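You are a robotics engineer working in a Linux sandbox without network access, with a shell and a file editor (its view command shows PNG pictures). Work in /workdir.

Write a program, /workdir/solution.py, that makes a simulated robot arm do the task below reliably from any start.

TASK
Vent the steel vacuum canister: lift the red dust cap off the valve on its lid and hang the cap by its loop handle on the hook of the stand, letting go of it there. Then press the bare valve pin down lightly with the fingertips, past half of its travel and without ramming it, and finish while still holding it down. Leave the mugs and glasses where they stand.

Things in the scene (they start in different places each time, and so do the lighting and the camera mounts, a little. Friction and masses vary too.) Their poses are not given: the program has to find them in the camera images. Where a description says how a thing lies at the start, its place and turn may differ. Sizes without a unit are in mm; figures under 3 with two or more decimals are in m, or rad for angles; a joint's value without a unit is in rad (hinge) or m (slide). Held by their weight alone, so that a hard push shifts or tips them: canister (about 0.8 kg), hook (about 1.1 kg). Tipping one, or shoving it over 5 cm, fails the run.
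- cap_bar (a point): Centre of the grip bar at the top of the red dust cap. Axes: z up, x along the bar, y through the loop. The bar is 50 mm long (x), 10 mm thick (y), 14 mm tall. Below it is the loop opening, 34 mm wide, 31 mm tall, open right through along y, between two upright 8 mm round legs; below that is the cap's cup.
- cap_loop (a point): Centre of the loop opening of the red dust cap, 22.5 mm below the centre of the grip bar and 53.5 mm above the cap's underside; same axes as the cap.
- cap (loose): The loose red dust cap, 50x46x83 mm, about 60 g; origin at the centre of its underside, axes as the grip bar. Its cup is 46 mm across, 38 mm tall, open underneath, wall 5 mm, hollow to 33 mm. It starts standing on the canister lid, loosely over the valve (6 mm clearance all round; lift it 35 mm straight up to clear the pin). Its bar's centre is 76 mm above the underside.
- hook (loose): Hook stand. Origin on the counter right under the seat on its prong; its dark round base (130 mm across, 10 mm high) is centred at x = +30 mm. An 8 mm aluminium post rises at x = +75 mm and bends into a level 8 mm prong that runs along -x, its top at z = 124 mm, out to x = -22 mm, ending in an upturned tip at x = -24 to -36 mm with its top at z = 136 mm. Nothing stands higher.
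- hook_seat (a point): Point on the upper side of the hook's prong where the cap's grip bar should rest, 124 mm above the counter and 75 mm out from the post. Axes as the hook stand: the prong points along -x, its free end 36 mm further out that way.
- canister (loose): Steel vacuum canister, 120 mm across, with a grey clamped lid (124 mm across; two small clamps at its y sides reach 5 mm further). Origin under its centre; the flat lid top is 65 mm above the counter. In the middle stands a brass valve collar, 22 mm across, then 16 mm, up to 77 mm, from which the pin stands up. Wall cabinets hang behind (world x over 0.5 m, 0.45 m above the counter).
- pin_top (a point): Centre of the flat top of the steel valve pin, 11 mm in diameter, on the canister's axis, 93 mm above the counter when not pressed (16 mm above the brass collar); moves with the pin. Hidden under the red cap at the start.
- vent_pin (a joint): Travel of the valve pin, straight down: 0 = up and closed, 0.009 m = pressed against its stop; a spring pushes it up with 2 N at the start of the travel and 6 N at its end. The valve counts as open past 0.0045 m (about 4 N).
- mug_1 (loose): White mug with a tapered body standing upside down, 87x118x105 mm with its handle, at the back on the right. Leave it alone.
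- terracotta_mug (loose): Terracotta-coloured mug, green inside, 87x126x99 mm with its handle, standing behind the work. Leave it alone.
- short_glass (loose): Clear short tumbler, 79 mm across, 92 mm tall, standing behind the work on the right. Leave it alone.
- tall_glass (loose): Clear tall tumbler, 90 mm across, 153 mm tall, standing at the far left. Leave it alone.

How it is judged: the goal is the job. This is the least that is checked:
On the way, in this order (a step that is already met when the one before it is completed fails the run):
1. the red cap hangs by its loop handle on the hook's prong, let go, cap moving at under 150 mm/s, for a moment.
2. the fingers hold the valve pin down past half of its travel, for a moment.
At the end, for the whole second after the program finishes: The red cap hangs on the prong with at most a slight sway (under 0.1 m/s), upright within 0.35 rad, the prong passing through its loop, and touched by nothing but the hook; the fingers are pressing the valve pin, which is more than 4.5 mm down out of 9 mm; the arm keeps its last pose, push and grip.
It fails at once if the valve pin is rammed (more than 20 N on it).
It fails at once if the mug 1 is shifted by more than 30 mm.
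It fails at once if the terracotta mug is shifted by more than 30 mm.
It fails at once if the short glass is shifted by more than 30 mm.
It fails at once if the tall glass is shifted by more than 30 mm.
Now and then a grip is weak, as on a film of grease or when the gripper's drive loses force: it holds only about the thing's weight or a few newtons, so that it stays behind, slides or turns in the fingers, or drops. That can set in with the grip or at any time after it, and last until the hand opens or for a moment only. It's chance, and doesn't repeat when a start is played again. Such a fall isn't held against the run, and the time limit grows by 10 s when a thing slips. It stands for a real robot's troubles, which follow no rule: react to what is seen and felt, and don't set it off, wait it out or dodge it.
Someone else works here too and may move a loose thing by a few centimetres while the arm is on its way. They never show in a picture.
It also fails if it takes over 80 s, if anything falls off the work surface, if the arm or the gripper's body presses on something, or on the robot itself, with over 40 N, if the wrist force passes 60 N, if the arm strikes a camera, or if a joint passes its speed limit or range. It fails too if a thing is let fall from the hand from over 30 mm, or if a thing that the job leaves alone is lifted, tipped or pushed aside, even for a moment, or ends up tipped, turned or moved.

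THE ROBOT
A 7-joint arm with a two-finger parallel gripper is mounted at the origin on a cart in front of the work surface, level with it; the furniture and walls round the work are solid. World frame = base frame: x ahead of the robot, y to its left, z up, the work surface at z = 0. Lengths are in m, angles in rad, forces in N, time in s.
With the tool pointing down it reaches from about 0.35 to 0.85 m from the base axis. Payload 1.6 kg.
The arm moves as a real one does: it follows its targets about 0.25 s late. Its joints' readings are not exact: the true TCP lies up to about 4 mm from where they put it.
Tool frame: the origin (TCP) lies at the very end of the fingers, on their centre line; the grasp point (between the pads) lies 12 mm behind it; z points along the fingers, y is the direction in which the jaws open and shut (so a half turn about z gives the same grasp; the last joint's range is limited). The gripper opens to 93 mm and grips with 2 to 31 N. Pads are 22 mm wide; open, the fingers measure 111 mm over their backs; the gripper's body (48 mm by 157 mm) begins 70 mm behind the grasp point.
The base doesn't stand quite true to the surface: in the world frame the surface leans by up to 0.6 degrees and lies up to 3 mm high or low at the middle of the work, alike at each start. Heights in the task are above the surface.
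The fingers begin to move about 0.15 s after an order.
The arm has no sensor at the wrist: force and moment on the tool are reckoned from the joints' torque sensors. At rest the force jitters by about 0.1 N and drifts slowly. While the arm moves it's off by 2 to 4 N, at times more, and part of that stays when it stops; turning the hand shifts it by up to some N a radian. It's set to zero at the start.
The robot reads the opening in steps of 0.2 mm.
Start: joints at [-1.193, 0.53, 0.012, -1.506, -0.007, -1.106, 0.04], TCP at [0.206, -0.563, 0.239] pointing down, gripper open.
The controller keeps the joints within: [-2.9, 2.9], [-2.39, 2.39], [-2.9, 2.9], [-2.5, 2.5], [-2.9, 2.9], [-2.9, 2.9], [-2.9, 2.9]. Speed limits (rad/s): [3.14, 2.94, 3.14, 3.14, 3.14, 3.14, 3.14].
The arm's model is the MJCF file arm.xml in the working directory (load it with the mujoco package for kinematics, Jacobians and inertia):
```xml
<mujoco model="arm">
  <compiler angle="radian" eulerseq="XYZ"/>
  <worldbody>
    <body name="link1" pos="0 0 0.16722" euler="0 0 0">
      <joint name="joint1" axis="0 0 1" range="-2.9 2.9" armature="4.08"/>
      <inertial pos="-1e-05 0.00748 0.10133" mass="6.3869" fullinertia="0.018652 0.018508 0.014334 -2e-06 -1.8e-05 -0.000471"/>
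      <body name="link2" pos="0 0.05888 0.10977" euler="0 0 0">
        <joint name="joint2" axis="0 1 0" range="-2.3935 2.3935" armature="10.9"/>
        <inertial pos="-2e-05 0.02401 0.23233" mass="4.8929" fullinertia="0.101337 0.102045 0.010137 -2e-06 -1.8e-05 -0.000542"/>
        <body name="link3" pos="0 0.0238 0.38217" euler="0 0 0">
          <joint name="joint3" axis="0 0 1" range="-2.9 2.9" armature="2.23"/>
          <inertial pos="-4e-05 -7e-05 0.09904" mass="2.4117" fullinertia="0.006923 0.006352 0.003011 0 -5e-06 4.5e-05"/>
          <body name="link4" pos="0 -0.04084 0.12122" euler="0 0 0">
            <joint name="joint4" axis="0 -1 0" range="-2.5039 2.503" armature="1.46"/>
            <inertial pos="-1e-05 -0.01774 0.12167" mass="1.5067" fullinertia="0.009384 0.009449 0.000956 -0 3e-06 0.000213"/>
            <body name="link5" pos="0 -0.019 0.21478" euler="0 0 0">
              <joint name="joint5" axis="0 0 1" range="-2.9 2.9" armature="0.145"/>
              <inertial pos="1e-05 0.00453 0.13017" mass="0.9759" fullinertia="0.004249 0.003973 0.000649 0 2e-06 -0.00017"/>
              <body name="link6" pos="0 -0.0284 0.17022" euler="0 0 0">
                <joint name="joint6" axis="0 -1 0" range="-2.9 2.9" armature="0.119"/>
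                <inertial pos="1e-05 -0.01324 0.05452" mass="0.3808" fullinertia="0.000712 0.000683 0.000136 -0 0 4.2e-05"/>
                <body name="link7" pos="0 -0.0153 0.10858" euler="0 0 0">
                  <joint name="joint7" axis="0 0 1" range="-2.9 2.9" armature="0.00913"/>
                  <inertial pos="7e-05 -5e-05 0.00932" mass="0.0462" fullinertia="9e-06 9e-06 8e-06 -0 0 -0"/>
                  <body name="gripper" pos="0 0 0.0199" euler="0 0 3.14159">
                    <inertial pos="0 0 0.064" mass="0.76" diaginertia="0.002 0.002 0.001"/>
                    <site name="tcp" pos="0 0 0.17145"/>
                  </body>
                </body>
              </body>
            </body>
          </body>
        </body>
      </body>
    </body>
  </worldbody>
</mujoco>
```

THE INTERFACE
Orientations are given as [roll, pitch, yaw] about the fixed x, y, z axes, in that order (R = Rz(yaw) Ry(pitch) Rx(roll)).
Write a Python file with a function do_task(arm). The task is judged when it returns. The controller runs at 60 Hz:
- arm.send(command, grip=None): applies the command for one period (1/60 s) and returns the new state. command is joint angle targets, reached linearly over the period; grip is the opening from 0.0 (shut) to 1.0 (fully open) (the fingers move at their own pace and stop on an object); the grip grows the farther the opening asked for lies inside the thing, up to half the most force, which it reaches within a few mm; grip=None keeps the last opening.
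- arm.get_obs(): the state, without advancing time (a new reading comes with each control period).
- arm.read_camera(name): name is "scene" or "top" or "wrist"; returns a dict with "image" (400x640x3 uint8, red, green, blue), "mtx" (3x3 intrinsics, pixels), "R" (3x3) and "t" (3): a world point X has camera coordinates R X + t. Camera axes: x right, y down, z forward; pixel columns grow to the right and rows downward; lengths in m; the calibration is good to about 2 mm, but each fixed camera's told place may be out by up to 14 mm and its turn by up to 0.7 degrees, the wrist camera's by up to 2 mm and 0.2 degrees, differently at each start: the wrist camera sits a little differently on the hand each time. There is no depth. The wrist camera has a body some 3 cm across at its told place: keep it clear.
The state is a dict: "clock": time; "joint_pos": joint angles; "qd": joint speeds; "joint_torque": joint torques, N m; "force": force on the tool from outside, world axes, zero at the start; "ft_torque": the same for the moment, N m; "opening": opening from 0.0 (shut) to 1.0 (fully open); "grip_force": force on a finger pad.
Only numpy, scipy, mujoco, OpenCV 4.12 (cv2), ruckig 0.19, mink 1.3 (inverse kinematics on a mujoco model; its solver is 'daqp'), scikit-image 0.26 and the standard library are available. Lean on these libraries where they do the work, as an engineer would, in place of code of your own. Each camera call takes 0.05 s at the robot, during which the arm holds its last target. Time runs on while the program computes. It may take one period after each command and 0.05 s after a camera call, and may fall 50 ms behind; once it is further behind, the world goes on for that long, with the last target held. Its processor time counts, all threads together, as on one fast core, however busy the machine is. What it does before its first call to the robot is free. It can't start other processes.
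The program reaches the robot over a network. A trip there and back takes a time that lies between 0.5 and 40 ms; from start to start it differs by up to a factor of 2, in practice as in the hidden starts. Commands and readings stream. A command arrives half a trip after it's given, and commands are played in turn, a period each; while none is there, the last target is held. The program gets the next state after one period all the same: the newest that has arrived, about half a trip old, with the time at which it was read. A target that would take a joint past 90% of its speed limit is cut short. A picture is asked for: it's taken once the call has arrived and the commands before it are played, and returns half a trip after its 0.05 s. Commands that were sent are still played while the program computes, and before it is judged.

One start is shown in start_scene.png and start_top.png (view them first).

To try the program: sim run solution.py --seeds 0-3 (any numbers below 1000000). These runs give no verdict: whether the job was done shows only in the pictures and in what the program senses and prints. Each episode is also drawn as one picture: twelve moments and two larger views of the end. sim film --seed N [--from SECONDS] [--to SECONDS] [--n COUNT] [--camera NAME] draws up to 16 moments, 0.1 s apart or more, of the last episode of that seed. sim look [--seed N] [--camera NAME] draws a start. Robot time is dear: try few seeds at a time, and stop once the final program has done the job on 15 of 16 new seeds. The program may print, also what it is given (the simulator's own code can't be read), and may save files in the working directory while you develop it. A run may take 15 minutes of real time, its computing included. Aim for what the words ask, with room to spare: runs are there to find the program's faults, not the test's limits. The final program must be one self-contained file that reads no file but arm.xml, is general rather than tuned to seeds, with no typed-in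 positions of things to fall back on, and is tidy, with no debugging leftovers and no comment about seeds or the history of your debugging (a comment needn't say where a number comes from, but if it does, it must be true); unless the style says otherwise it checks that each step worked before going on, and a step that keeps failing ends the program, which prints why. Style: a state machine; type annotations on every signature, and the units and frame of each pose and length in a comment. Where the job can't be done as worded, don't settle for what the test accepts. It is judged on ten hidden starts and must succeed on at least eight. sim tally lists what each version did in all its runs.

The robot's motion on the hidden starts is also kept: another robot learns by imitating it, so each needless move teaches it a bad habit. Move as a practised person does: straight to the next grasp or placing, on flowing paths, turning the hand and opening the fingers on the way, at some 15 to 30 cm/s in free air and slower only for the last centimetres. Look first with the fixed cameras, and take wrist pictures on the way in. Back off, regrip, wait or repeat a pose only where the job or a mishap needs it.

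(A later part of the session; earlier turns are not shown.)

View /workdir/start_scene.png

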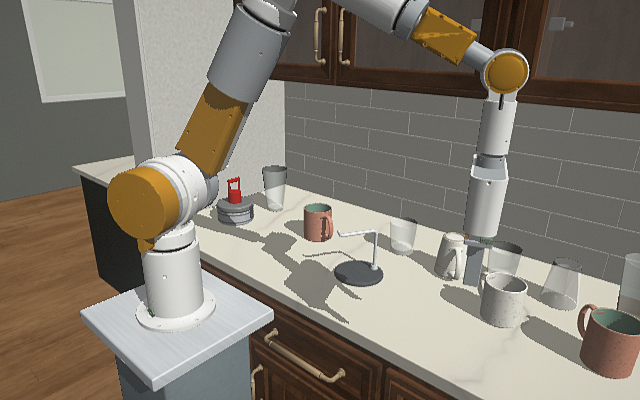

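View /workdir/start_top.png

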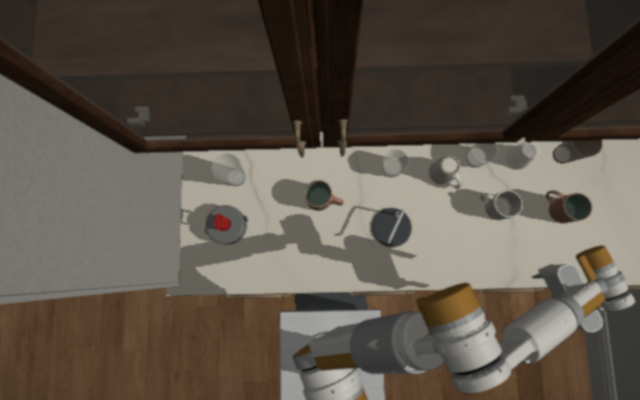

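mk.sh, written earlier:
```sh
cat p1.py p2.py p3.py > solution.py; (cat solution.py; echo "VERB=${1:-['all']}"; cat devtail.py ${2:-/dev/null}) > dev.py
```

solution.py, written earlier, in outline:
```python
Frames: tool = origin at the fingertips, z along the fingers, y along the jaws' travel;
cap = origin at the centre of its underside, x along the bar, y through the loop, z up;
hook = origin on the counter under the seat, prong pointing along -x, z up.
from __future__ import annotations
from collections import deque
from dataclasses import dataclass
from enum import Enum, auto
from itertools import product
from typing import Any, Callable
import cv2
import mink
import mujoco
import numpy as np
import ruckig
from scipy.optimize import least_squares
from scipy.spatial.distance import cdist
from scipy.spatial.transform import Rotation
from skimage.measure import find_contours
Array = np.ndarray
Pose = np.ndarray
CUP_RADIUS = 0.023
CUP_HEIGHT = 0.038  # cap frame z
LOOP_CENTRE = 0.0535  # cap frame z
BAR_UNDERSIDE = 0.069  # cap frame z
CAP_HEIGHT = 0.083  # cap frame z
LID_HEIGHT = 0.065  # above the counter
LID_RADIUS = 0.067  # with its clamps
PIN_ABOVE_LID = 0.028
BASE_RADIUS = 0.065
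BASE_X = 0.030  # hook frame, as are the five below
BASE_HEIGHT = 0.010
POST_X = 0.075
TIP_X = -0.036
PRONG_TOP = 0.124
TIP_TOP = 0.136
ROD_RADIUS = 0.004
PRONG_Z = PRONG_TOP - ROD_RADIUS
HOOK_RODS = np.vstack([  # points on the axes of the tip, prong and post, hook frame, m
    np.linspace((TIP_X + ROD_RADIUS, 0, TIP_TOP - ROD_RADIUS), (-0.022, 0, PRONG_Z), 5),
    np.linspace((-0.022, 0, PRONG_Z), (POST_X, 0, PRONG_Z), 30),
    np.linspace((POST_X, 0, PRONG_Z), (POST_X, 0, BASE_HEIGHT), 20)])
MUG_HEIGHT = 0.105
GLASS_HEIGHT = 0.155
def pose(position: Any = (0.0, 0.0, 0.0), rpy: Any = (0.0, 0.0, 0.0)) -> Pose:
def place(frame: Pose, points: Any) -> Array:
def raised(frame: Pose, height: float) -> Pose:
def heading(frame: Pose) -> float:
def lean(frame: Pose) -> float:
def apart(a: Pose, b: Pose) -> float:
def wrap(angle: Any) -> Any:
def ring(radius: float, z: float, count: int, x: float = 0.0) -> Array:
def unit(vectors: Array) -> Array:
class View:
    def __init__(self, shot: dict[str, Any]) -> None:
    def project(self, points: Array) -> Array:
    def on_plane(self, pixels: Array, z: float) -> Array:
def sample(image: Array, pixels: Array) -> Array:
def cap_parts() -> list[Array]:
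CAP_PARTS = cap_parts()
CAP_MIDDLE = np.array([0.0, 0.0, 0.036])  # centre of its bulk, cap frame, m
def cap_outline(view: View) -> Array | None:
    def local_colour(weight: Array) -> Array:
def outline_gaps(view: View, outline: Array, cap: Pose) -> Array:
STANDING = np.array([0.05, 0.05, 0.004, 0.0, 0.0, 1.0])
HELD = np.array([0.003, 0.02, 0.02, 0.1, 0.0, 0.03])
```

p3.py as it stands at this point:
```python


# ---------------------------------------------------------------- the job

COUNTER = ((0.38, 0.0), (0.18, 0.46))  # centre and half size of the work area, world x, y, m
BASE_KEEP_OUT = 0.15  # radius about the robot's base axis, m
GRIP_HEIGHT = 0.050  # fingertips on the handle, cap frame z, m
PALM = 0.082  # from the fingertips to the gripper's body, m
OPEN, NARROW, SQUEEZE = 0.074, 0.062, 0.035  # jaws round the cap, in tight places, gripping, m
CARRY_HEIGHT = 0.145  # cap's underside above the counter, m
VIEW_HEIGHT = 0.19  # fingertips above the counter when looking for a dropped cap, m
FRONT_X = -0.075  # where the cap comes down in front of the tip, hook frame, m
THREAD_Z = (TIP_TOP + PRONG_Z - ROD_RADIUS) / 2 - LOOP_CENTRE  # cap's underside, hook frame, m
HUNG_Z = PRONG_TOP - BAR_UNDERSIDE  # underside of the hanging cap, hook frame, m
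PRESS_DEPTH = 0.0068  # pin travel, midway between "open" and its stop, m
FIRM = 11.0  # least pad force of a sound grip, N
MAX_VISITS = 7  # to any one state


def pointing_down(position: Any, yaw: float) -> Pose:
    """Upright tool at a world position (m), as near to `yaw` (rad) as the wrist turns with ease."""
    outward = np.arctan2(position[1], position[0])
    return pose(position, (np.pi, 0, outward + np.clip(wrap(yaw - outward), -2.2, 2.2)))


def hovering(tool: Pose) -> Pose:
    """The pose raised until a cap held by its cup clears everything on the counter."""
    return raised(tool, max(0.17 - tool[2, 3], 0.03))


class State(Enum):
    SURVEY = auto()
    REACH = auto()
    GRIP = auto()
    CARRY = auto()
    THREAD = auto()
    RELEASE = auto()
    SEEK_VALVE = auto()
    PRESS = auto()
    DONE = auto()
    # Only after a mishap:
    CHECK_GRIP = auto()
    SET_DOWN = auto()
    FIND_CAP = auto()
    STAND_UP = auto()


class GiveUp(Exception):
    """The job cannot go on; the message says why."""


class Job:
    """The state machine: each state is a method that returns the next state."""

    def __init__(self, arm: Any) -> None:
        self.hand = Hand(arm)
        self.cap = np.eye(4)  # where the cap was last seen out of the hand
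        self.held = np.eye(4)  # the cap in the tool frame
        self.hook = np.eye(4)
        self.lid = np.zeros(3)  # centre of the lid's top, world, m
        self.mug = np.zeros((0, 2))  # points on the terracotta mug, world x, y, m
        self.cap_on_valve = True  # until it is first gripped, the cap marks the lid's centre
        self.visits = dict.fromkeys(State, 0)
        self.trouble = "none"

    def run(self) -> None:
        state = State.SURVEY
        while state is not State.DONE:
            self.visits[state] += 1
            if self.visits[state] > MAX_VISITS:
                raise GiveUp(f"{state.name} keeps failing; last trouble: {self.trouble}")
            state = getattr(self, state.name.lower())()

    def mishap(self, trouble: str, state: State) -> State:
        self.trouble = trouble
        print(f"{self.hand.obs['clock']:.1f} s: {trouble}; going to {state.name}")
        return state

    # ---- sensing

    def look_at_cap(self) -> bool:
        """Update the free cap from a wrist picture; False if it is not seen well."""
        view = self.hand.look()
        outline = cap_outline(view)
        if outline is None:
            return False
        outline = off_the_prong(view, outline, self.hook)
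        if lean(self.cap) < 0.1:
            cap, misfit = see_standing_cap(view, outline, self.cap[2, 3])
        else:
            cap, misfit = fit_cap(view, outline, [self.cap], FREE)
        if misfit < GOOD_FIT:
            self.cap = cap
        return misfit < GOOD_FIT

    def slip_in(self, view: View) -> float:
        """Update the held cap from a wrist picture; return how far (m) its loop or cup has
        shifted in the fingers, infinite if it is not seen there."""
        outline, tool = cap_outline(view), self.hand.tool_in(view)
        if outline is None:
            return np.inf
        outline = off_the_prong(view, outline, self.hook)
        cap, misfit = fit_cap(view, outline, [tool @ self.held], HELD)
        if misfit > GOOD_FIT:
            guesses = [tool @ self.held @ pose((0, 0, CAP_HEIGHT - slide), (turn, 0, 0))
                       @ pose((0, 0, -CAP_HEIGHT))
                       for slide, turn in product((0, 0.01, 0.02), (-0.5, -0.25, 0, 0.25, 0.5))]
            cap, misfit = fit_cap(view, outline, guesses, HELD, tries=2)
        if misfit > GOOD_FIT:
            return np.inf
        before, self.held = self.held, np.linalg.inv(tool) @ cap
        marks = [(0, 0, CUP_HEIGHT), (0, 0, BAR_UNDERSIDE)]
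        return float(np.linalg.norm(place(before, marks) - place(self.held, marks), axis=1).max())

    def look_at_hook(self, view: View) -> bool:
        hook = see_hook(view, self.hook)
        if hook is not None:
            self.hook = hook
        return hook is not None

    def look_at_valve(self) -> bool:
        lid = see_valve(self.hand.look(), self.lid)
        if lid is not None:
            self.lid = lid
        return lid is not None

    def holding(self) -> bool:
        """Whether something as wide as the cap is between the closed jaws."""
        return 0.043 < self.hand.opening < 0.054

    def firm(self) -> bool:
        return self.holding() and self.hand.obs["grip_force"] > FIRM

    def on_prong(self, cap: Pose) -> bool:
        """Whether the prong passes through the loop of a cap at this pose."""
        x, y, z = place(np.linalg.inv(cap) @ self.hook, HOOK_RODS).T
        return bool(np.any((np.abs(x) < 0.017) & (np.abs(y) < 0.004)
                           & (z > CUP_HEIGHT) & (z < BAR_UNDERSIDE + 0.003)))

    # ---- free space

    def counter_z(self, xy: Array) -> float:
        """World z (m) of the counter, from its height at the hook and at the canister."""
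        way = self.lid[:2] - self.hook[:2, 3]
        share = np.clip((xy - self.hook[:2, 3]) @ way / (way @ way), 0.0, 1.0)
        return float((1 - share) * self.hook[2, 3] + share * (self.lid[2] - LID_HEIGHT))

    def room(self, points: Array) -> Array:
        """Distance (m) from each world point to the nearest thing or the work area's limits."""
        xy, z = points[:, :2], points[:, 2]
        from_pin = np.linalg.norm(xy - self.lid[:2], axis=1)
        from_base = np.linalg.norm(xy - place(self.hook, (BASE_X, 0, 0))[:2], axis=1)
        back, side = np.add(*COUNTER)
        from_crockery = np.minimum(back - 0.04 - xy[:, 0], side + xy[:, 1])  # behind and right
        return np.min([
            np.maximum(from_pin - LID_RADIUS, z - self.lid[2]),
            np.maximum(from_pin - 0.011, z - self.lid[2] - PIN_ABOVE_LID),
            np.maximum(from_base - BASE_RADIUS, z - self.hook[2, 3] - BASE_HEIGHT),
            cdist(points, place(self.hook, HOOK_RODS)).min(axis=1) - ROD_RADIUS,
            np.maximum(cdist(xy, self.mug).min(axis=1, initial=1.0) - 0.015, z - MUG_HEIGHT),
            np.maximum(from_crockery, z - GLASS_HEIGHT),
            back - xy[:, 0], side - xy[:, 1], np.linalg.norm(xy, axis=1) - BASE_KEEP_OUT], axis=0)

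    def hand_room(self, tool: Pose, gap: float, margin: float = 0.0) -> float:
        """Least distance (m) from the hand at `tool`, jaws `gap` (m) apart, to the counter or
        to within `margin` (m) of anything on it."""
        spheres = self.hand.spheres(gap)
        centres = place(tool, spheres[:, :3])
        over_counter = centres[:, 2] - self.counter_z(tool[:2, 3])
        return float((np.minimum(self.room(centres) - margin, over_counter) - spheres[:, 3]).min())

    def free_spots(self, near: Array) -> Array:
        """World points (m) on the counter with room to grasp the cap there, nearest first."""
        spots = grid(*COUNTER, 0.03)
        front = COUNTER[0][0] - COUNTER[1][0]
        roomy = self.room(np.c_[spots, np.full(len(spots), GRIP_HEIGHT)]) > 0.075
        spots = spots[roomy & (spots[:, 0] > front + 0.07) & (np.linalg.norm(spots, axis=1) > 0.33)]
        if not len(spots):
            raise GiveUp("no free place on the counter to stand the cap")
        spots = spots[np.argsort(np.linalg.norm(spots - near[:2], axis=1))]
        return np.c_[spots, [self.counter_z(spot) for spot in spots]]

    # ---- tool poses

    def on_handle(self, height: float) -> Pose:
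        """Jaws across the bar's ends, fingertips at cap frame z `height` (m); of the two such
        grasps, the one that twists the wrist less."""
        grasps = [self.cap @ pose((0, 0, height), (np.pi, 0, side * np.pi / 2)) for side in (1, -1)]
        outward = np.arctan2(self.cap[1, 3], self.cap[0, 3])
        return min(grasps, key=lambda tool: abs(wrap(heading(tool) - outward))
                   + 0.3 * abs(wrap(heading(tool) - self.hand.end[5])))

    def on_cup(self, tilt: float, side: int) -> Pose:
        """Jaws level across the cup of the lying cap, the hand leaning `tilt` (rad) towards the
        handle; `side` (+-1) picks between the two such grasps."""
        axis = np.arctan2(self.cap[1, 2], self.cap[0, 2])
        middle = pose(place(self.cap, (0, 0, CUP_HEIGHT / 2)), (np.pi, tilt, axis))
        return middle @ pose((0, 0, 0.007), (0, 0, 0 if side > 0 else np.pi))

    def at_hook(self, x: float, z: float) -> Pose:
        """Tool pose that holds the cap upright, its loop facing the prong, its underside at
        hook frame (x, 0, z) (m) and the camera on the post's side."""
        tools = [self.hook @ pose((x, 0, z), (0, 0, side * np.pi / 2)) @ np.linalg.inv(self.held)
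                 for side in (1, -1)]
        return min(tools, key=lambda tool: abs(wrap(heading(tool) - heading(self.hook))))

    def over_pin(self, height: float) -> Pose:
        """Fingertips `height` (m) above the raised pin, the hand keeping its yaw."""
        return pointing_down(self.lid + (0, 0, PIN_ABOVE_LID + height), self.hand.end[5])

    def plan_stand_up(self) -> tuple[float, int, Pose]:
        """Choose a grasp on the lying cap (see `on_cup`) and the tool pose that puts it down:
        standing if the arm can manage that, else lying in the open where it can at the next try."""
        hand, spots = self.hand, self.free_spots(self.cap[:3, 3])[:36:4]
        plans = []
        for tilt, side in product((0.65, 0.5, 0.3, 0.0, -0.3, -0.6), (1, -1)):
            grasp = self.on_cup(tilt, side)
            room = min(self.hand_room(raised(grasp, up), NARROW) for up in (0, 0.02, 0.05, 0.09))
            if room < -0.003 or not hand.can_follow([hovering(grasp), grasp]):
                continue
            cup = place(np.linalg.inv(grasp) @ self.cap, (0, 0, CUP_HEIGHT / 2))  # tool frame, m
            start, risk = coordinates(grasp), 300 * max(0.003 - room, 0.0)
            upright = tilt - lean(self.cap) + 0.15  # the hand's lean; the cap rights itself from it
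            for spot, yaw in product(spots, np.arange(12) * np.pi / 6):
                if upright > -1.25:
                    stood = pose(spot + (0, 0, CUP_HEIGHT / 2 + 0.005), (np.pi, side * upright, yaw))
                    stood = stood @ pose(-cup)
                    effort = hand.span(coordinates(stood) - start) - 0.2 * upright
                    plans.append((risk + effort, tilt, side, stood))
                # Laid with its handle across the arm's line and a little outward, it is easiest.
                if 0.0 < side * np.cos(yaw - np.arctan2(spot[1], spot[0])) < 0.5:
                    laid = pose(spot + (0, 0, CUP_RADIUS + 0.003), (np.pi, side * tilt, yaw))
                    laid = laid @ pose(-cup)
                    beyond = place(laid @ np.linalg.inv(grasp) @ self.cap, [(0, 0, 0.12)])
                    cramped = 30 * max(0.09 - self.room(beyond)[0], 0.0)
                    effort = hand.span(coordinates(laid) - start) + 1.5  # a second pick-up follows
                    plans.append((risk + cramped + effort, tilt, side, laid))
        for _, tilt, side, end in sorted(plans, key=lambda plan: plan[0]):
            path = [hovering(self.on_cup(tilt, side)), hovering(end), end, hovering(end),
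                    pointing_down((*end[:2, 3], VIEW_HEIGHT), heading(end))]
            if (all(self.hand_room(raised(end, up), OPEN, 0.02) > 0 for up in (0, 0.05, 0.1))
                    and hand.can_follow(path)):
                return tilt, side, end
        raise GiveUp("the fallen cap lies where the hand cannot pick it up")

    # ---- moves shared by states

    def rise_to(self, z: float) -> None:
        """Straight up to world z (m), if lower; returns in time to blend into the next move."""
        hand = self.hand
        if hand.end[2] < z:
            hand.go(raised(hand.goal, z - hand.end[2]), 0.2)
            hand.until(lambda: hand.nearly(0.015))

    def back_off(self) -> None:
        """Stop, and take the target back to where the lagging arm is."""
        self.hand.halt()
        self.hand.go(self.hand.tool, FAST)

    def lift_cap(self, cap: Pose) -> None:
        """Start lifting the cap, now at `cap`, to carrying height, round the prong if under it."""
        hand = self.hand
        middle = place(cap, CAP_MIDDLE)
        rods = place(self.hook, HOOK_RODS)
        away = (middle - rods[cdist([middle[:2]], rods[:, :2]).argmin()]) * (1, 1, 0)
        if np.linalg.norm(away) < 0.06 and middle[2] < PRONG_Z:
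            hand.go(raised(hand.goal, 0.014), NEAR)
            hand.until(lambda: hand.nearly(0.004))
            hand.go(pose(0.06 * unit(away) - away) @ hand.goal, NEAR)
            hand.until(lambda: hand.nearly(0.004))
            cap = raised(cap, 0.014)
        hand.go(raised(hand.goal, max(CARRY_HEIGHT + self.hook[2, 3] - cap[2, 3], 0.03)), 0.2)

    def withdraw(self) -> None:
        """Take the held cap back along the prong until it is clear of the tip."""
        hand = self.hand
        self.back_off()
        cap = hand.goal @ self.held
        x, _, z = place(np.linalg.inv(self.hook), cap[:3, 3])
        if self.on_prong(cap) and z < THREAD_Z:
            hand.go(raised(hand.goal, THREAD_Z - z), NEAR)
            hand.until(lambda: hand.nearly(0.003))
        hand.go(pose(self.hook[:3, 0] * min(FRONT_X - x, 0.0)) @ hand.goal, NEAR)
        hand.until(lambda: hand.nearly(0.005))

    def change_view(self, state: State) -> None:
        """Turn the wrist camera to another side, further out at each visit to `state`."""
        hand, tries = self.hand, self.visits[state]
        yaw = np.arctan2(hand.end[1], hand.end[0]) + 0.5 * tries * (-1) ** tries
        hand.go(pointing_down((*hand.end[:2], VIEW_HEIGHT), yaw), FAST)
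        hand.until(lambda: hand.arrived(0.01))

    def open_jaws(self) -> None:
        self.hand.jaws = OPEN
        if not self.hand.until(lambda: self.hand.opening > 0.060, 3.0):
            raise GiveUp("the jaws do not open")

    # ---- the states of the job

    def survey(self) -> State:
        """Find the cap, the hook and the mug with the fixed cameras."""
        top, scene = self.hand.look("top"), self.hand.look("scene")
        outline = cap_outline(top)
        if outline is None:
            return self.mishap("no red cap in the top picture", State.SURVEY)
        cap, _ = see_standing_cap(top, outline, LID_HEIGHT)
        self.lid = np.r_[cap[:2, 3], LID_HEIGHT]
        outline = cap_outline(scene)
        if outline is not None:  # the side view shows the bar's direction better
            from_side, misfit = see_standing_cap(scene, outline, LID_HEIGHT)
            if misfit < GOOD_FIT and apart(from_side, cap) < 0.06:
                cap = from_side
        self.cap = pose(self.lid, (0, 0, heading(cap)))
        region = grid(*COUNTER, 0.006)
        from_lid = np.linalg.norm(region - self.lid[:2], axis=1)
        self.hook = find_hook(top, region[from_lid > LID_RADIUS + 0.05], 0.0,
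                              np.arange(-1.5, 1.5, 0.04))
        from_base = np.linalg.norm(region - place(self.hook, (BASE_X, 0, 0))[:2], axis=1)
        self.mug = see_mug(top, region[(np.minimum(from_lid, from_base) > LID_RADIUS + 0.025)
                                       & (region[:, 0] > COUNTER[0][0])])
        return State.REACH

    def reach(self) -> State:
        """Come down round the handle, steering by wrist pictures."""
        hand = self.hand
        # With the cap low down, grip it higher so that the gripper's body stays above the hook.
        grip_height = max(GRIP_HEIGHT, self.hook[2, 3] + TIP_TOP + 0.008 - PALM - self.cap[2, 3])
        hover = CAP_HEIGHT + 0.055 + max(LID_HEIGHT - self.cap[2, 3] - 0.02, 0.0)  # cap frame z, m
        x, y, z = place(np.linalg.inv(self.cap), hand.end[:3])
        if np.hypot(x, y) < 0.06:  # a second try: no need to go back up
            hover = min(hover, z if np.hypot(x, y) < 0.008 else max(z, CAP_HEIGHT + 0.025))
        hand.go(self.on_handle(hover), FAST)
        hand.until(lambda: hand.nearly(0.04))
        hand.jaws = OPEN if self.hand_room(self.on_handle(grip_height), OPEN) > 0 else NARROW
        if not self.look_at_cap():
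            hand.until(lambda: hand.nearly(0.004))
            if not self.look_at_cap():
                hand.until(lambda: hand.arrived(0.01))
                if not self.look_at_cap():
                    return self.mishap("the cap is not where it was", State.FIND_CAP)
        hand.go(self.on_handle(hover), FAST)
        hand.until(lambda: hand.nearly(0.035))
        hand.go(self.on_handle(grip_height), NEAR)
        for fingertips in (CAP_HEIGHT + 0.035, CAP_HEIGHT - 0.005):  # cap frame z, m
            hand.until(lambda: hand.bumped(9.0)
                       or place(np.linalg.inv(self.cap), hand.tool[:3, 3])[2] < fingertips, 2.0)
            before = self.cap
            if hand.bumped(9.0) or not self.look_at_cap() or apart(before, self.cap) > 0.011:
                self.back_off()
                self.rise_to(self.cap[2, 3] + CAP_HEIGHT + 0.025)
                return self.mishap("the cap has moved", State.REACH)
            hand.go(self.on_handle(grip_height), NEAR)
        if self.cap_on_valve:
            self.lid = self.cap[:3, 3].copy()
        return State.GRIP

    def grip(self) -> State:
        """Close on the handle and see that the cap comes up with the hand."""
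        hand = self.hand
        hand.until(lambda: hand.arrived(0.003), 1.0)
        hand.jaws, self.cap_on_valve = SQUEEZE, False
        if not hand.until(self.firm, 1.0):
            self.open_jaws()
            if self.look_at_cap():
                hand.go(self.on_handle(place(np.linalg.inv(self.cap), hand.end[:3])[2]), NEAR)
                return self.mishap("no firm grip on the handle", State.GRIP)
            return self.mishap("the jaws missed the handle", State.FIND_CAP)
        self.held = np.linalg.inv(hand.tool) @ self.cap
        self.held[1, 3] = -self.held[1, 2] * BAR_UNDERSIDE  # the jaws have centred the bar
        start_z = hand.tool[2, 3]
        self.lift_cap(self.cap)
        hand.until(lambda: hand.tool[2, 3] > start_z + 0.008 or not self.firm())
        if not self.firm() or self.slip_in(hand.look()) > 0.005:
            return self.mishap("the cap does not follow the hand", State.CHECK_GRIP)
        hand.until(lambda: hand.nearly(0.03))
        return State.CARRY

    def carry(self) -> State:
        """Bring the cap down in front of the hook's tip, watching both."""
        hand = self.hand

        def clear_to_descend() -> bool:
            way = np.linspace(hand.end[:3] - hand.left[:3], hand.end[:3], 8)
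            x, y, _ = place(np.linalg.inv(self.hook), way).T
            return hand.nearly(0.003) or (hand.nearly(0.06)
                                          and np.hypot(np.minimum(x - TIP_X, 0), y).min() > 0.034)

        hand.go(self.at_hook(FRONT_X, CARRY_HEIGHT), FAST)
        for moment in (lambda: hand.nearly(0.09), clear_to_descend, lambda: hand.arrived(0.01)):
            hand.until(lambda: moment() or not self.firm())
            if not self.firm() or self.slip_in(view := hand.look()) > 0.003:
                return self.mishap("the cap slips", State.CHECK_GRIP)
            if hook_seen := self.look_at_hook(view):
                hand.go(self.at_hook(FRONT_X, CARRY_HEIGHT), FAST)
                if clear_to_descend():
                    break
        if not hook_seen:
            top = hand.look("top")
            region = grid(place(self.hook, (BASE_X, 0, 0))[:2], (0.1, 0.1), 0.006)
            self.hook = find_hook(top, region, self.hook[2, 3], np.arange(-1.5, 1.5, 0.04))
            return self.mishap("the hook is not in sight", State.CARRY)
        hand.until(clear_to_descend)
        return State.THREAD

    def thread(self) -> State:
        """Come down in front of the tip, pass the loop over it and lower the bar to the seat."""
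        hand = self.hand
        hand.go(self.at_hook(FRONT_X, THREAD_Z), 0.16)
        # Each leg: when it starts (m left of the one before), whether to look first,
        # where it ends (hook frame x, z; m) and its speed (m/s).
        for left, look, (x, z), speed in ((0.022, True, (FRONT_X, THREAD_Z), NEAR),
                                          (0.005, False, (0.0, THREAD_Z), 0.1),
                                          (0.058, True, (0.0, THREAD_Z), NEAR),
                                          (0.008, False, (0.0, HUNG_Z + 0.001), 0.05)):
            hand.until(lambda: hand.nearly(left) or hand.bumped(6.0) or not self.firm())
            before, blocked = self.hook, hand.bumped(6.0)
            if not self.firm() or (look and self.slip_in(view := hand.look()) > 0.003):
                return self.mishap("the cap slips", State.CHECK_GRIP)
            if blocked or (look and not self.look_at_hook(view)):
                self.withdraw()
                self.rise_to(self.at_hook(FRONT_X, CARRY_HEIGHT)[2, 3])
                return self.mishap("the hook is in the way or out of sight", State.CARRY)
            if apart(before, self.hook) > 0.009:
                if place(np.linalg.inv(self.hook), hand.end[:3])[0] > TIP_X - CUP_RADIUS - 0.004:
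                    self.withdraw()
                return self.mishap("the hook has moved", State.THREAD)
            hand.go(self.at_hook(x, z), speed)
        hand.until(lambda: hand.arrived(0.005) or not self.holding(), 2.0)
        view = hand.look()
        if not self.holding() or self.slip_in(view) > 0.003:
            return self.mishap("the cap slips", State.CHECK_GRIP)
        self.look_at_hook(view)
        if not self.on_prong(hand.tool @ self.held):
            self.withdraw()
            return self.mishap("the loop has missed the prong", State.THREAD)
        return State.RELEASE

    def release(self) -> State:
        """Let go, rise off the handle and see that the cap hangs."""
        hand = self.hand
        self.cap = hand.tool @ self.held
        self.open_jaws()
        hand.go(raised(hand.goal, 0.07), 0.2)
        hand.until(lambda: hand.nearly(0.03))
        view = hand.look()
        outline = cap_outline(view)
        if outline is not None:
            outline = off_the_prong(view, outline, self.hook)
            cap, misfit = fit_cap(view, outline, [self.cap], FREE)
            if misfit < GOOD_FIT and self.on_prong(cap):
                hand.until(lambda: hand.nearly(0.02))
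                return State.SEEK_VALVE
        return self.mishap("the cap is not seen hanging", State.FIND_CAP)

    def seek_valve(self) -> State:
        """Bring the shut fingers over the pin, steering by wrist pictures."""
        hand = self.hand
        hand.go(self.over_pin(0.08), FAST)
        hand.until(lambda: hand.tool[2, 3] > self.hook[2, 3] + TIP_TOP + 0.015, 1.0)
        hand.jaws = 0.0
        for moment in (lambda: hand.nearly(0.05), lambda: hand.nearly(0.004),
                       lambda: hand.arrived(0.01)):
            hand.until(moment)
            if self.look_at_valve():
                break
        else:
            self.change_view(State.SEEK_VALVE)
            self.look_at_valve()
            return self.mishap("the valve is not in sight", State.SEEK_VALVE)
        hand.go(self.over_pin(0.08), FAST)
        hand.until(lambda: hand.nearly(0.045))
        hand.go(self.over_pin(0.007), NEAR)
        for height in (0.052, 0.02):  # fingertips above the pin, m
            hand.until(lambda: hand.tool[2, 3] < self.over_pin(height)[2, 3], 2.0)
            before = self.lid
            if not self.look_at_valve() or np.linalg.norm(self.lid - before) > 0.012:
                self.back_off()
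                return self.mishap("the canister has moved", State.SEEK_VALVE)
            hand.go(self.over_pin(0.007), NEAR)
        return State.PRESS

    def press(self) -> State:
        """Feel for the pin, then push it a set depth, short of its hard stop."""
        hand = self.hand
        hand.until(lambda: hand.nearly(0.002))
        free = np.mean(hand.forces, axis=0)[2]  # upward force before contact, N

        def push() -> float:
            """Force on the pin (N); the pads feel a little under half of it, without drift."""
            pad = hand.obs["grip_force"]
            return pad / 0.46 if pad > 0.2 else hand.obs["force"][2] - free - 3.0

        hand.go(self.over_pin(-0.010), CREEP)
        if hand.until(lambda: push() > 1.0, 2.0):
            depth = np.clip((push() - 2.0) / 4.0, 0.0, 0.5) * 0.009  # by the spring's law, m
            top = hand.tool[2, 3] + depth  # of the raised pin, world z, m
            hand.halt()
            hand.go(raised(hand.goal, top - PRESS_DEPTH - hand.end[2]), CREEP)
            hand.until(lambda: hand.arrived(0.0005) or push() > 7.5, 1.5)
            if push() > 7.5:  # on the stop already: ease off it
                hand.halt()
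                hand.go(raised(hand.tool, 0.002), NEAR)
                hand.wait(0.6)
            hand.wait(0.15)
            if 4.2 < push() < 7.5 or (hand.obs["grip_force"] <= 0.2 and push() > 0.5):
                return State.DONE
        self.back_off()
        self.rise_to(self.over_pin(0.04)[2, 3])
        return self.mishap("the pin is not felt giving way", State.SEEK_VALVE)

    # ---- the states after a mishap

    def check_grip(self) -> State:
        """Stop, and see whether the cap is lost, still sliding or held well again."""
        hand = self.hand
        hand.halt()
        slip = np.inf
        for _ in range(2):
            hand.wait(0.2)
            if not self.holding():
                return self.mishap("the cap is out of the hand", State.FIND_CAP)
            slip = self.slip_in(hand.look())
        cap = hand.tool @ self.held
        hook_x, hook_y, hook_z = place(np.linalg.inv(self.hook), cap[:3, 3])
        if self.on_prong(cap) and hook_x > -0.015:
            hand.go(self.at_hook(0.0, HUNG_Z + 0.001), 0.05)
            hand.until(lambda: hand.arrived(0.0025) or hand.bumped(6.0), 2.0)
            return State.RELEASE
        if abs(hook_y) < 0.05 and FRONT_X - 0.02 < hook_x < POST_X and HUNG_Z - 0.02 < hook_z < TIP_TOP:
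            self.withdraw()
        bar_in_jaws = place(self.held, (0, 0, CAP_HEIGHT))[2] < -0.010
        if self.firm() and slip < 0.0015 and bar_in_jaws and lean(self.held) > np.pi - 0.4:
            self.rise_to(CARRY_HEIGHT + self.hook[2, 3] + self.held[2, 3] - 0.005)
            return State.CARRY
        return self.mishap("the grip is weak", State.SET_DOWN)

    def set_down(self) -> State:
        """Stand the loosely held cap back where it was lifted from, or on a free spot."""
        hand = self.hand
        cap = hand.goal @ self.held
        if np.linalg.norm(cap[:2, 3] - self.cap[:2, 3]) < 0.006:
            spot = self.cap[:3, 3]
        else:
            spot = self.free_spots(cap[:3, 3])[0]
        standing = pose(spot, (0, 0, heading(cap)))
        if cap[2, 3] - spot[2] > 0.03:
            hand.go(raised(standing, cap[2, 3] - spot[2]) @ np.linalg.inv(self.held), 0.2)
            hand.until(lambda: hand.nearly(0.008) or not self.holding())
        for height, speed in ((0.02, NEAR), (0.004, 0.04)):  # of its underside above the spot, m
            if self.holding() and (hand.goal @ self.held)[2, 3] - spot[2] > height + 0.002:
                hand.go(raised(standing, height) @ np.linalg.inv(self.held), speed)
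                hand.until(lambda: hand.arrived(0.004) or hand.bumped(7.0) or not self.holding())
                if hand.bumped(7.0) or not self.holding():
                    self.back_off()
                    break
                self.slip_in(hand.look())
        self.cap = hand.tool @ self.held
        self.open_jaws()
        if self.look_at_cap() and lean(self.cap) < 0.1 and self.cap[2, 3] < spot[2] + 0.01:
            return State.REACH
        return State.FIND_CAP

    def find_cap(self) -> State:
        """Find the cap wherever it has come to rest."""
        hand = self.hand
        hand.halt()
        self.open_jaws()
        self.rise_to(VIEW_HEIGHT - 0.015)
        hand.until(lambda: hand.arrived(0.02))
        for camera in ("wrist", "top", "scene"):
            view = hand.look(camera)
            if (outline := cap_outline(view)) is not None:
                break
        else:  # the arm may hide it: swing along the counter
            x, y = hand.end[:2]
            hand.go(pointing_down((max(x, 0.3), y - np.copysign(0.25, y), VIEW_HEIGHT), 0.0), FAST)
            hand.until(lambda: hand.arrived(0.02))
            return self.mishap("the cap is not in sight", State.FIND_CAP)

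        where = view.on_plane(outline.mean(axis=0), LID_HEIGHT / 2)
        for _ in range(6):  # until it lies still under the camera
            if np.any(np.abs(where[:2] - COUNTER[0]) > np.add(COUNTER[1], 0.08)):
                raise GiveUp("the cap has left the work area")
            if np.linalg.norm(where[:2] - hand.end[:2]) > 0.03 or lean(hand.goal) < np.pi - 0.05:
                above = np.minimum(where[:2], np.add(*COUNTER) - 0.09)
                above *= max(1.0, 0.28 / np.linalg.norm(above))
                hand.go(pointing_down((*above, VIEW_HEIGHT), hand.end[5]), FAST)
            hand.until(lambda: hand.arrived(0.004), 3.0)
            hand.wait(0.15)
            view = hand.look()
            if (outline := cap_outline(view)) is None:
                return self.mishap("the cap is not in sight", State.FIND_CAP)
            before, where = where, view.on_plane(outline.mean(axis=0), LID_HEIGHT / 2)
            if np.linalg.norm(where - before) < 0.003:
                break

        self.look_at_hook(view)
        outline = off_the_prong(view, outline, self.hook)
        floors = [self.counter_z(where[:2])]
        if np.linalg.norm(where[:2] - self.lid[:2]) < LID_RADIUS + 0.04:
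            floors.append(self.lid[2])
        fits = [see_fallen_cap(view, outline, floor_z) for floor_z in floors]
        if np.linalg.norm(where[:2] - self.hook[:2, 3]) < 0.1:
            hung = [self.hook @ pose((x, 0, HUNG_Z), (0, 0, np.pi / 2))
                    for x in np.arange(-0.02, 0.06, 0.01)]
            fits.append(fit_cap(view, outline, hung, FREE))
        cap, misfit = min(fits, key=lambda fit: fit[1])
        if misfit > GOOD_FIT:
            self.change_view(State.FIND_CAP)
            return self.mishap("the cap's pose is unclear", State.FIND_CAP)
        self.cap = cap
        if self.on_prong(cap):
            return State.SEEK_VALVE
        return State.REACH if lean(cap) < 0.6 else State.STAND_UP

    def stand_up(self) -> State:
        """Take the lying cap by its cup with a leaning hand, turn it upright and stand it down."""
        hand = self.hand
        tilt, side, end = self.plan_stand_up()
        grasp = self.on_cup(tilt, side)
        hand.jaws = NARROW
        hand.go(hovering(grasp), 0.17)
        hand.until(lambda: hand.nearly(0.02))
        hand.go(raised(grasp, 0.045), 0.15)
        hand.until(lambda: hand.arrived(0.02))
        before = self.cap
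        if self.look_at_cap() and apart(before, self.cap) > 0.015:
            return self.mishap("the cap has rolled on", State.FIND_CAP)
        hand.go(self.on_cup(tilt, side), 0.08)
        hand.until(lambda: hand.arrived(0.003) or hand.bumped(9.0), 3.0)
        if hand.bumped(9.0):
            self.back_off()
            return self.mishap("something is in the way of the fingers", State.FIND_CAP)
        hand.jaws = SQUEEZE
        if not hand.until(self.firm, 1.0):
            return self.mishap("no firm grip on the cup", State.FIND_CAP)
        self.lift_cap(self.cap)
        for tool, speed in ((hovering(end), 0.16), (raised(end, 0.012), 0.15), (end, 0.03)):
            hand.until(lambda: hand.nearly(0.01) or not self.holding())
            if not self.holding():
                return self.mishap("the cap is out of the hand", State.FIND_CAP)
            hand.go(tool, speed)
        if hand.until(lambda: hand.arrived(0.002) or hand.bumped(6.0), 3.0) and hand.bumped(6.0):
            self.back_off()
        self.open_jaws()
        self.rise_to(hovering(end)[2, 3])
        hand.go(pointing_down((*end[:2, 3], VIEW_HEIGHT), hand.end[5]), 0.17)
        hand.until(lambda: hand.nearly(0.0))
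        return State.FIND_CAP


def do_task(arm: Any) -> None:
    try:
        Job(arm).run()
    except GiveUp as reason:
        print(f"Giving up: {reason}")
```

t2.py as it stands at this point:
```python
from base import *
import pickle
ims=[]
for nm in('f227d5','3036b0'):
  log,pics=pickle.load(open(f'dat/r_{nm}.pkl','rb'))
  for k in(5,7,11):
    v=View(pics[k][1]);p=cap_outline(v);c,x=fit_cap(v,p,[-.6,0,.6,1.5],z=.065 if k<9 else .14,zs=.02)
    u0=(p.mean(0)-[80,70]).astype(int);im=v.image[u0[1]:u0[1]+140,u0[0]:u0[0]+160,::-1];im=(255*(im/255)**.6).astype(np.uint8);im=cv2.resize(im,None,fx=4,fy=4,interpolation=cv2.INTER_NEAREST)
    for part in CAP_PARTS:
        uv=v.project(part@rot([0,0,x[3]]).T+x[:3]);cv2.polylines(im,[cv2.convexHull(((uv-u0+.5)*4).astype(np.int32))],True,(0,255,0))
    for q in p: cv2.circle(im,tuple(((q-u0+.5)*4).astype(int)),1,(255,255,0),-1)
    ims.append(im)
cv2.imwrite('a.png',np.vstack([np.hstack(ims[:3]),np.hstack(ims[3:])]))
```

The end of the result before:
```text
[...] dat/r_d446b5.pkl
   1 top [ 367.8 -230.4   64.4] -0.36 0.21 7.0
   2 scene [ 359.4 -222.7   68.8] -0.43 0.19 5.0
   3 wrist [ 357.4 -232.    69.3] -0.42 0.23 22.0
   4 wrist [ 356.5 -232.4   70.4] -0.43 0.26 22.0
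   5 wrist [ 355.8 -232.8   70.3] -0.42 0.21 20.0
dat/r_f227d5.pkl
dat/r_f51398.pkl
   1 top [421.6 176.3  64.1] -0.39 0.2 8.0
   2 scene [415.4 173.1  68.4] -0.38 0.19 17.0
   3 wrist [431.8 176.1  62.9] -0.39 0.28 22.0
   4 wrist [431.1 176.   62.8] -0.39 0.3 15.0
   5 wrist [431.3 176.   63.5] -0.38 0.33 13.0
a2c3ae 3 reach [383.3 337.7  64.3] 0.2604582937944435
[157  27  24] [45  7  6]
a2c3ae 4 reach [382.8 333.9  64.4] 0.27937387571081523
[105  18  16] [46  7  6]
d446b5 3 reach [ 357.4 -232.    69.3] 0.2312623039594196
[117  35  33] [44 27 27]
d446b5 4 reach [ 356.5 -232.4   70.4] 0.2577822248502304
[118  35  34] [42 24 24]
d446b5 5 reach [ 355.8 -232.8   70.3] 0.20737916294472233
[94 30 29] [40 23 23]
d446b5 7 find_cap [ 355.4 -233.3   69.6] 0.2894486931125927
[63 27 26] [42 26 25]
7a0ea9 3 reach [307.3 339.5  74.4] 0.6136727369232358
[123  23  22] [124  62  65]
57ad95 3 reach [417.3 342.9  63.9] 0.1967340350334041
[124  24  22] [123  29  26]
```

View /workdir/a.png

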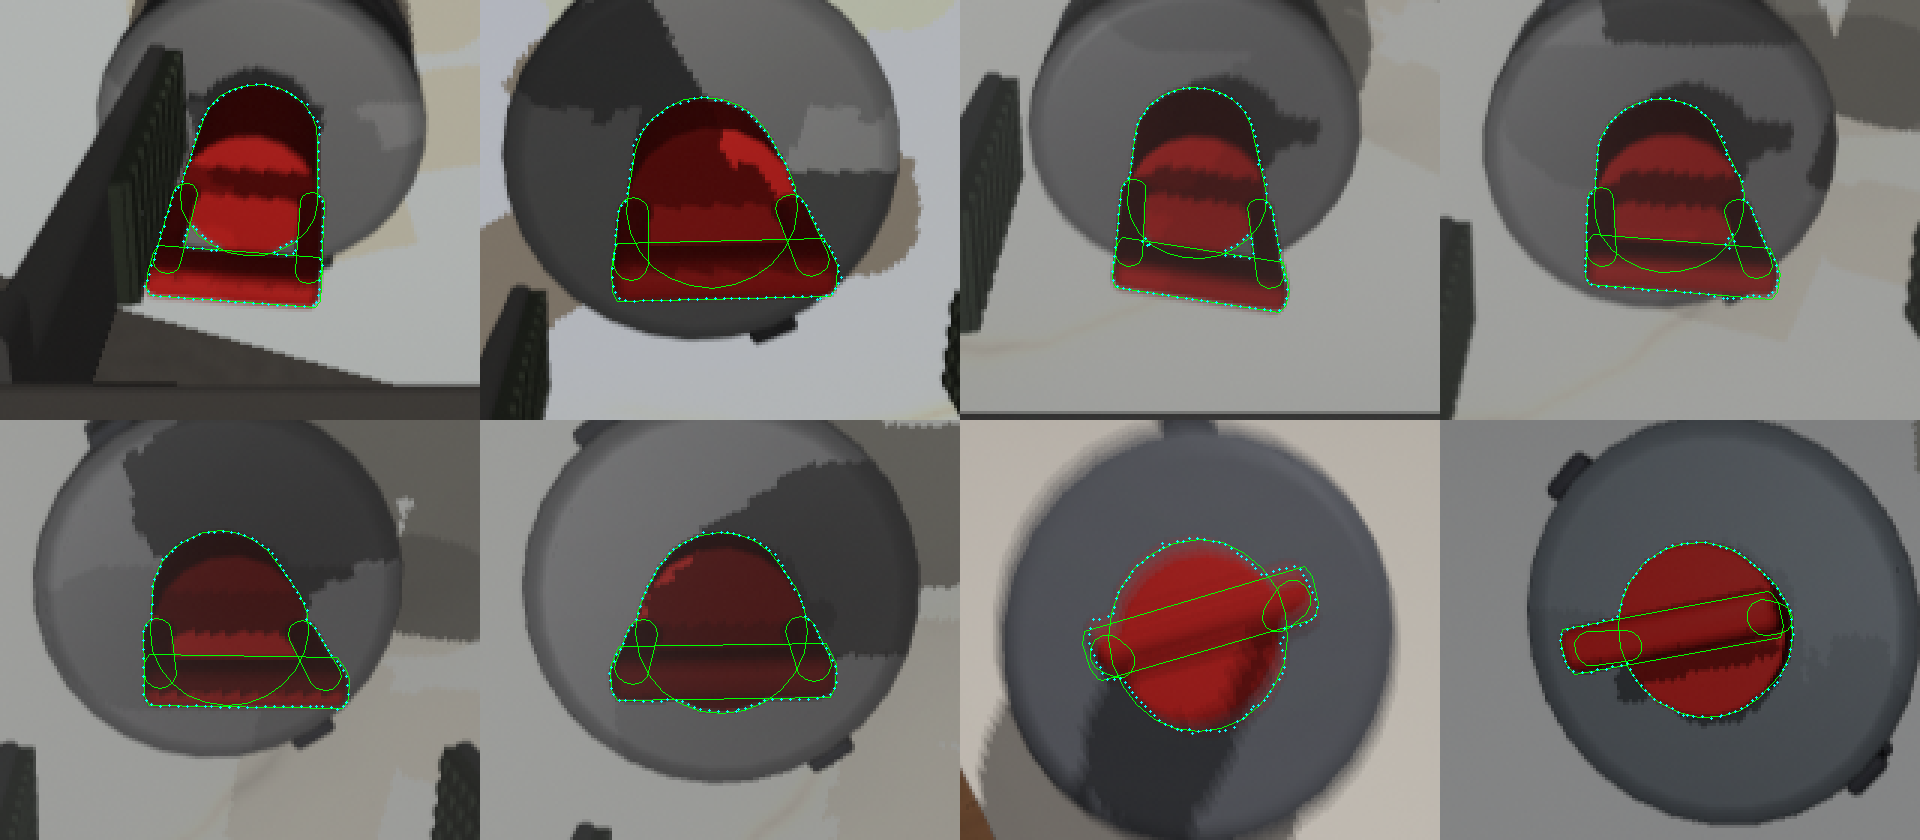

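```bash
cd /workdir; python - <<'E'
def rep(s,a,b):
    assert s.count(a)==1,(s.count(a),a);return s.replace(a,b)
s=open('p3.py').read()
a=s.index('''        """Jaws across the bar's ends''');b=s.index("    def on_cup")
s=s[:a]+'''        """Jaws across the bar's ends, fingertips at cap frame z `height` (m). Of the two such
        grasps: from afar, the one that twists the wrist less; from close by, the nearer one."""
        outward = np.arctan2(self.cap[1, 3], self.cap[0, 3])
        close = np.linalg.norm(self.hand.end[:2] - self.cap[:2, 3]) < 0.15

        def effort(tool: Pose) -> float:
            twist = wrap(heading(tool) - outward)
            turn = abs(outward + twist - self.hand.end[5])
            return (turn if close else abs(twist)) + (10 if abs(twist) > 2.7 else 0)

        return min((self.cap @ pose((0, 0, height), (np.pi, 0, side * np.pi / 2))
                    for side in (1, -1)), key=effort)

'''+s[b:]
open('p3.py','w').write(s)
E
sh mk.sh; cat > t11.py <<'E'
from solution import *
import pickle,glob,time,sys
np.set_printoptions(precision=1,suppress=True,linewidth=200)
TR={'57ad95':(429.8,-247.6,3.4,-.212),'540cc1':(294.2,353.6,-.6,.379),'13606a':(323,-277.6,2.1,.405),'7a0ea9':(342.8,-320.1,2.4,-.453),'a2c3ae':(442.3,-173.5,1.8,-.163),'f51398':(382.1,-327.2,1.6,-.396),'63af45':(383,182,-1.6,-.556),'94dac3':(390.9,-222.7,1.9,-.544)}
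rng=np.random.default_rng(0);TT=[]
for nm,t in TR.items():
    log,pics=pickle.load(open(f'dat/r_{nm}.pkl','rb'));H=pose(np.array(t[:3])/1000,(0,0,t[3]))
    for k,(n,sh,o,tag,_) in enumerate(pics):
        if tag not in('carry','thread') or n!='wrist': continue
        v=View(sh);h0,s0=fit_hook(v,H);out=''
        for i in range(5):
            t0=time.time();h=see_hook(v,H@pose((*rng.normal(0,.012,2),rng.normal(0,.002)),(0,0,rng.normal(0,.06))));TT.append(time.time()-t0)
            out+='      -     ' if h is None else ' %4.1f/%5.2f'%(apart(h,h0)*1000,heading(h)-heading(h0))
        print(nm,k,tag,(h0[:3,3]-H[:3,3])*1000,'%.2f s%.2f'%(heading(h0)-t[3],s0),'|',out)
print(np.mean(TT))
E
OMP_NUM_THREADS=1 python t11.py
```

```text
57ad95 7 carry [-0.9 -0.5  0.3] 0.00 s0.88 |   0.1/-0.00  0.1/ 0.00  0.1/-0.00  0.1/ 0.00  0.1/-0.00
57ad95 8 thread [-1.1 -0.3 -0.1] 0.01 s0.79 |   0.0/-0.00  0.0/-0.00  0.1/-0.00  8.0/-0.00  0.0/ 0.00
57ad95 9 thread [-1.  -0.6 -0.4] 0.01 s0.98 |   0.0/ 0.00  0.0/-0.00  0.0/ 0.00  0.0/ 0.00  0.1/-0.00
57ad95 10 thread [0.  0.  0.1] 0.00 s0.82 |   0.0/-0.00  0.0/-0.00  0.0/ 0.00  0.0/ 0.00  0.0/ 0.00
540cc1 7 carry [0.6 1.2 1.3] 0.00 s0.90 |   0.1/-0.00  0.3/ 0.00  0.0/ 0.00  0.3/ 0.00  0.1/-0.00
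540cc1 8 carry [0.4 1.1 0.8] 0.00 s0.74 |   0.1/ 0.00  1.9/-0.03  1.5/-0.02  0.1/ 0.00  0.4/-0.00
540cc1 9 thread [-1.8 -1.4 -1.1] 0.01 s0.76 |  13.9/ 0.00 12.1/ 0.00 14.0/ 0.01 13.4/ 0.00 13.8/ 0.00
540cc1 10 thread [-1.7 -1.4 -1.1] 0.00 s0.71 |   0.3/-0.00  0.0/-0.00  0.2/-0.00  0.1/ 0.00  0.1/-0.00
540cc1 11 thread [-0.1 -0.1  0. ] 0.00 s0.79 |   0.1/-0.00  0.0/-0.00  0.1/-0.00  0.1/-0.00  0.1/-0.00
13606a 13 carry [-1.2 -0.3  0.3] -0.00 s0.88 |   1.1/ 0.01  8.3/-0.00  0.2/ 0.00      -       6.2/ 0.04
13606a 14 carry [ 0.1 -0.1  0.9] -0.01 s0.79 |   0.1/-0.00  0.1/-0.00  0.1/-0.00  0.0/-0.00  0.0/-0.00
13606a 15 thread [-0.5 -0.6 -0.1] -0.00 s0.82 |   0.7/ 0.00  0.1/ 0.00  0.2/ 0.00  0.1/ 0.00  0.0/ 0.00
13606a 16 thread [-0.4 -0.9 -0.3] -0.00 s0.86 |   0.0/-0.00  0.0/ 0.00  0.0/-0.00  0.0/-0.00  0.0/-0.00
13606a 17 thread [-0.  0.  0.] -0.00 s0.78 |   0.2/ 0.00  0.1/ 0.00  0.1/ 0.00  0.0/-0.00  0.0/ 0.00
7a0ea9 7 carry [-1.1 -1.3  1.6] -0.00 s0.65 |  12.7/-0.02      -      12.5/-0.01      -      12.4/-0.02
7a0ea9 8 carry [-2.7 -3.6 -3. ] 0.01 s0.60 |   6.8/ 0.03  3.1/-0.00  7.0/-0.01  7.6/ 0.03      -     
7a0ea9 9 carry [-1.4 -0.6 -0.9] 0.01 s0.53 |       -       0.1/-0.00  0.2/-0.01  0.5/-0.01      -     
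7a0ea9 11 carry [-0.9 -0.3  0. ] 0.00 s0.67 |   0.2/-0.00  0.1/-0.00  0.0/-0.00  0.1/ 0.00  0.1/-0.00
7a0ea9 12 thread [-0.4  0.2 -1.5] 0.01 s0.59 |       -       0.7/-0.00      -       0.6/-0.00  0.4/-0.00
7a0ea9 13 thread [-1.  -0.5 -0.4] 0.00 s0.69 |   0.0/-0.00  0.0/ 0.00  0.0/ 0.00  0.0/-0.00  0.0/-0.00
7a0ea9 14 thread [ 0.  0. -0.] -0.00 s0.65 |   0.1/ 0.00  0.1/ 0.00  0.2/ 0.00  0.1/ 0.00  0.0/ 0.00
a2c3ae 7 carry [-2.9 -6.7 -4.4] -0.04 s0.00 |       -           -           -           -           -     
a2c3ae 8 carry [ -4.3 -10.   -4. ] 0.04 s0.00 |       -           -           -           -           -     
a2c3ae 9 carry [-0.1 -0.8  0. ] -0.00 s0.06 |  16.3/ 0.01 16.5/ 0.01 16.5/ 0.01 16.5/ 0.01 16.6/ 0.01
a2c3ae 10 thread [-1.  -0.3 -0.8] 0.00 s0.91 |   0.0/-0.00  0.0/-0.00  0.0/-0.00  0.0/-0.00  0.1/-0.00
a2c3ae 11 thread [-1.  -0.6 -1.2] 0.01 s0.98 |   0.0/-0.00  0.0/-0.00  0.0/-0.00  0.0/-0.00  0.1/-0.00
a2c3ae 12 thread [-0.9 -0.7 -0.6] 0.00 s0.90 |   0.0/ 0.00  0.0/-0.00  0.0/ 0.00  0.0/-0.00  0.0/-0.00
a2c3ae 13 thread [-0.  0.  0.] -0.00 s0.82 |   4.0/ 0.01  0.2/ 0.00  0.0/ 0.00  0.0/ 0.00  0.1/ 0.00
f51398 17 carry [-0.6 -1.2 -0.6] 0.00 s0.66 |   0.2/-0.00  0.3/ 0.00  0.2/-0.00  0.1/-0.00  0.1/-0.00
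f51398 18 carry [-1.5 -1.4 -0.7] 0.02 s0.88 |   0.1/ 0.00  0.0/ 0.00  0.2/-0.00  0.1/ 0.00  0.3/-0.00
f51398 19 thread [-0.5  0.  -0.2] 0.00 s0.82 |   0.0/-0.00  0.0/-0.00  0.0/-0.00  0.1/ 0.00  0.1/ 0.00
f51398 20 thread [-0.7 -0.5 -0.6] 0.00 s0.85 |   0.1/ 0.00  0.0/ 0.00  0.0/ 0.00  0.0/-0.00  0.1/-0.00
f51398 21 thread [ 0.  0. -0.] -0.00 s0.83 |   0.0/ 0.00  0.0/ 0.00  0.1/ 0.00  0.1/ 0.00  0.0/-0.00
63af45 7 carry [1.  0.2 0.9] 0.01 s0.85 |   0.1/-0.00  0.0/ 0.00  0.1/ 0.00  1.1/-0.00  0.0/ 0.00
63af45 8 carry [ 0.3 -0.6  0.1] 0.01 s0.79 |   0.0/-0.00  0.1/-0.00  0.6/ 0.00  0.4/ 0.00  0.5/ 0.00
63af45 9 thread [-1.4 -0.1 -0.5] 0.00 s0.73 |   0.8/ 0.00  8.2/ 0.00  0.1/ 0.00  0.4/ 0.00  0.1/ 0.00
63af45 20 carry [-0.5  2.  -0.1] 0.01 s0.68 |   0.1/-0.00  0.0/ 0.00  0.1/ 0.00  0.0/ 0.00  0.0/ 0.00
63af45 21 carry [-0.2  1.8  0. ] 0.01 s0.83 |   0.1/ 0.00  0.1/ 0.00  0.1/ 0.00  0.1/ 0.00  0.1/ 0.00
63af45 22 thread [1.7 1.3 0.2] 0.00 s0.73 |   0.1/ 0.00  0.2/ 0.00  0.0/ 0.00  0.0/ 0.00  0.1/ 0.00
63af45 23 thread [1.8 1.  0. ] 0.00 s0.69 |   0.1/ 0.00  0.1/ 0.00  0.0/-0.00  0.0/-0.00  0.1/ 0.00
63af45 24 thread [-0.2  3.  -0. ] 0.00 s0.61 |   3.9/-0.00  3.9/-0.00  3.9/-0.00  3.8/-0.00  3.9/-0.00
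94dac3 26 carry [-1.1 -2.1 -2.4] -0.03 s0.56 |   2.9/ 0.02  2.7/ 0.03  3.0/ 0.02  3.0/ 0.02  3.0/ 0.01
94dac3 27 carry [-3.3 -1.4 -0.4] -0.01 s0.68 |   0.0/ 0.00  0.6/-0.00  0.4/ 0.00  2.0/ 0.00  0.4/ 0.00
94dac3 28 thread [-1.3 -0.1 -0.8] 0.00 s0.60 |   1.3/ 0.00 11.7/ 0.02  0.6/ 0.00  8.1/ 0.01  2.5/ 0.00
94dac3 29 thread [-0.9 -0.5 -0.7] 0.00 s0.65 |   0.0/-0.00      -       0.1/-0.00  0.1/-0.00  0.1/-0.00
94dac3 30 thread [-0. -0. -0.] 0.00 s0.76 |   0.0/ 0.00  0.0/ 0.00  0.1/ 0.00  1.6/ 0.00  0.3/ 0.00
0.07529941019804581
```

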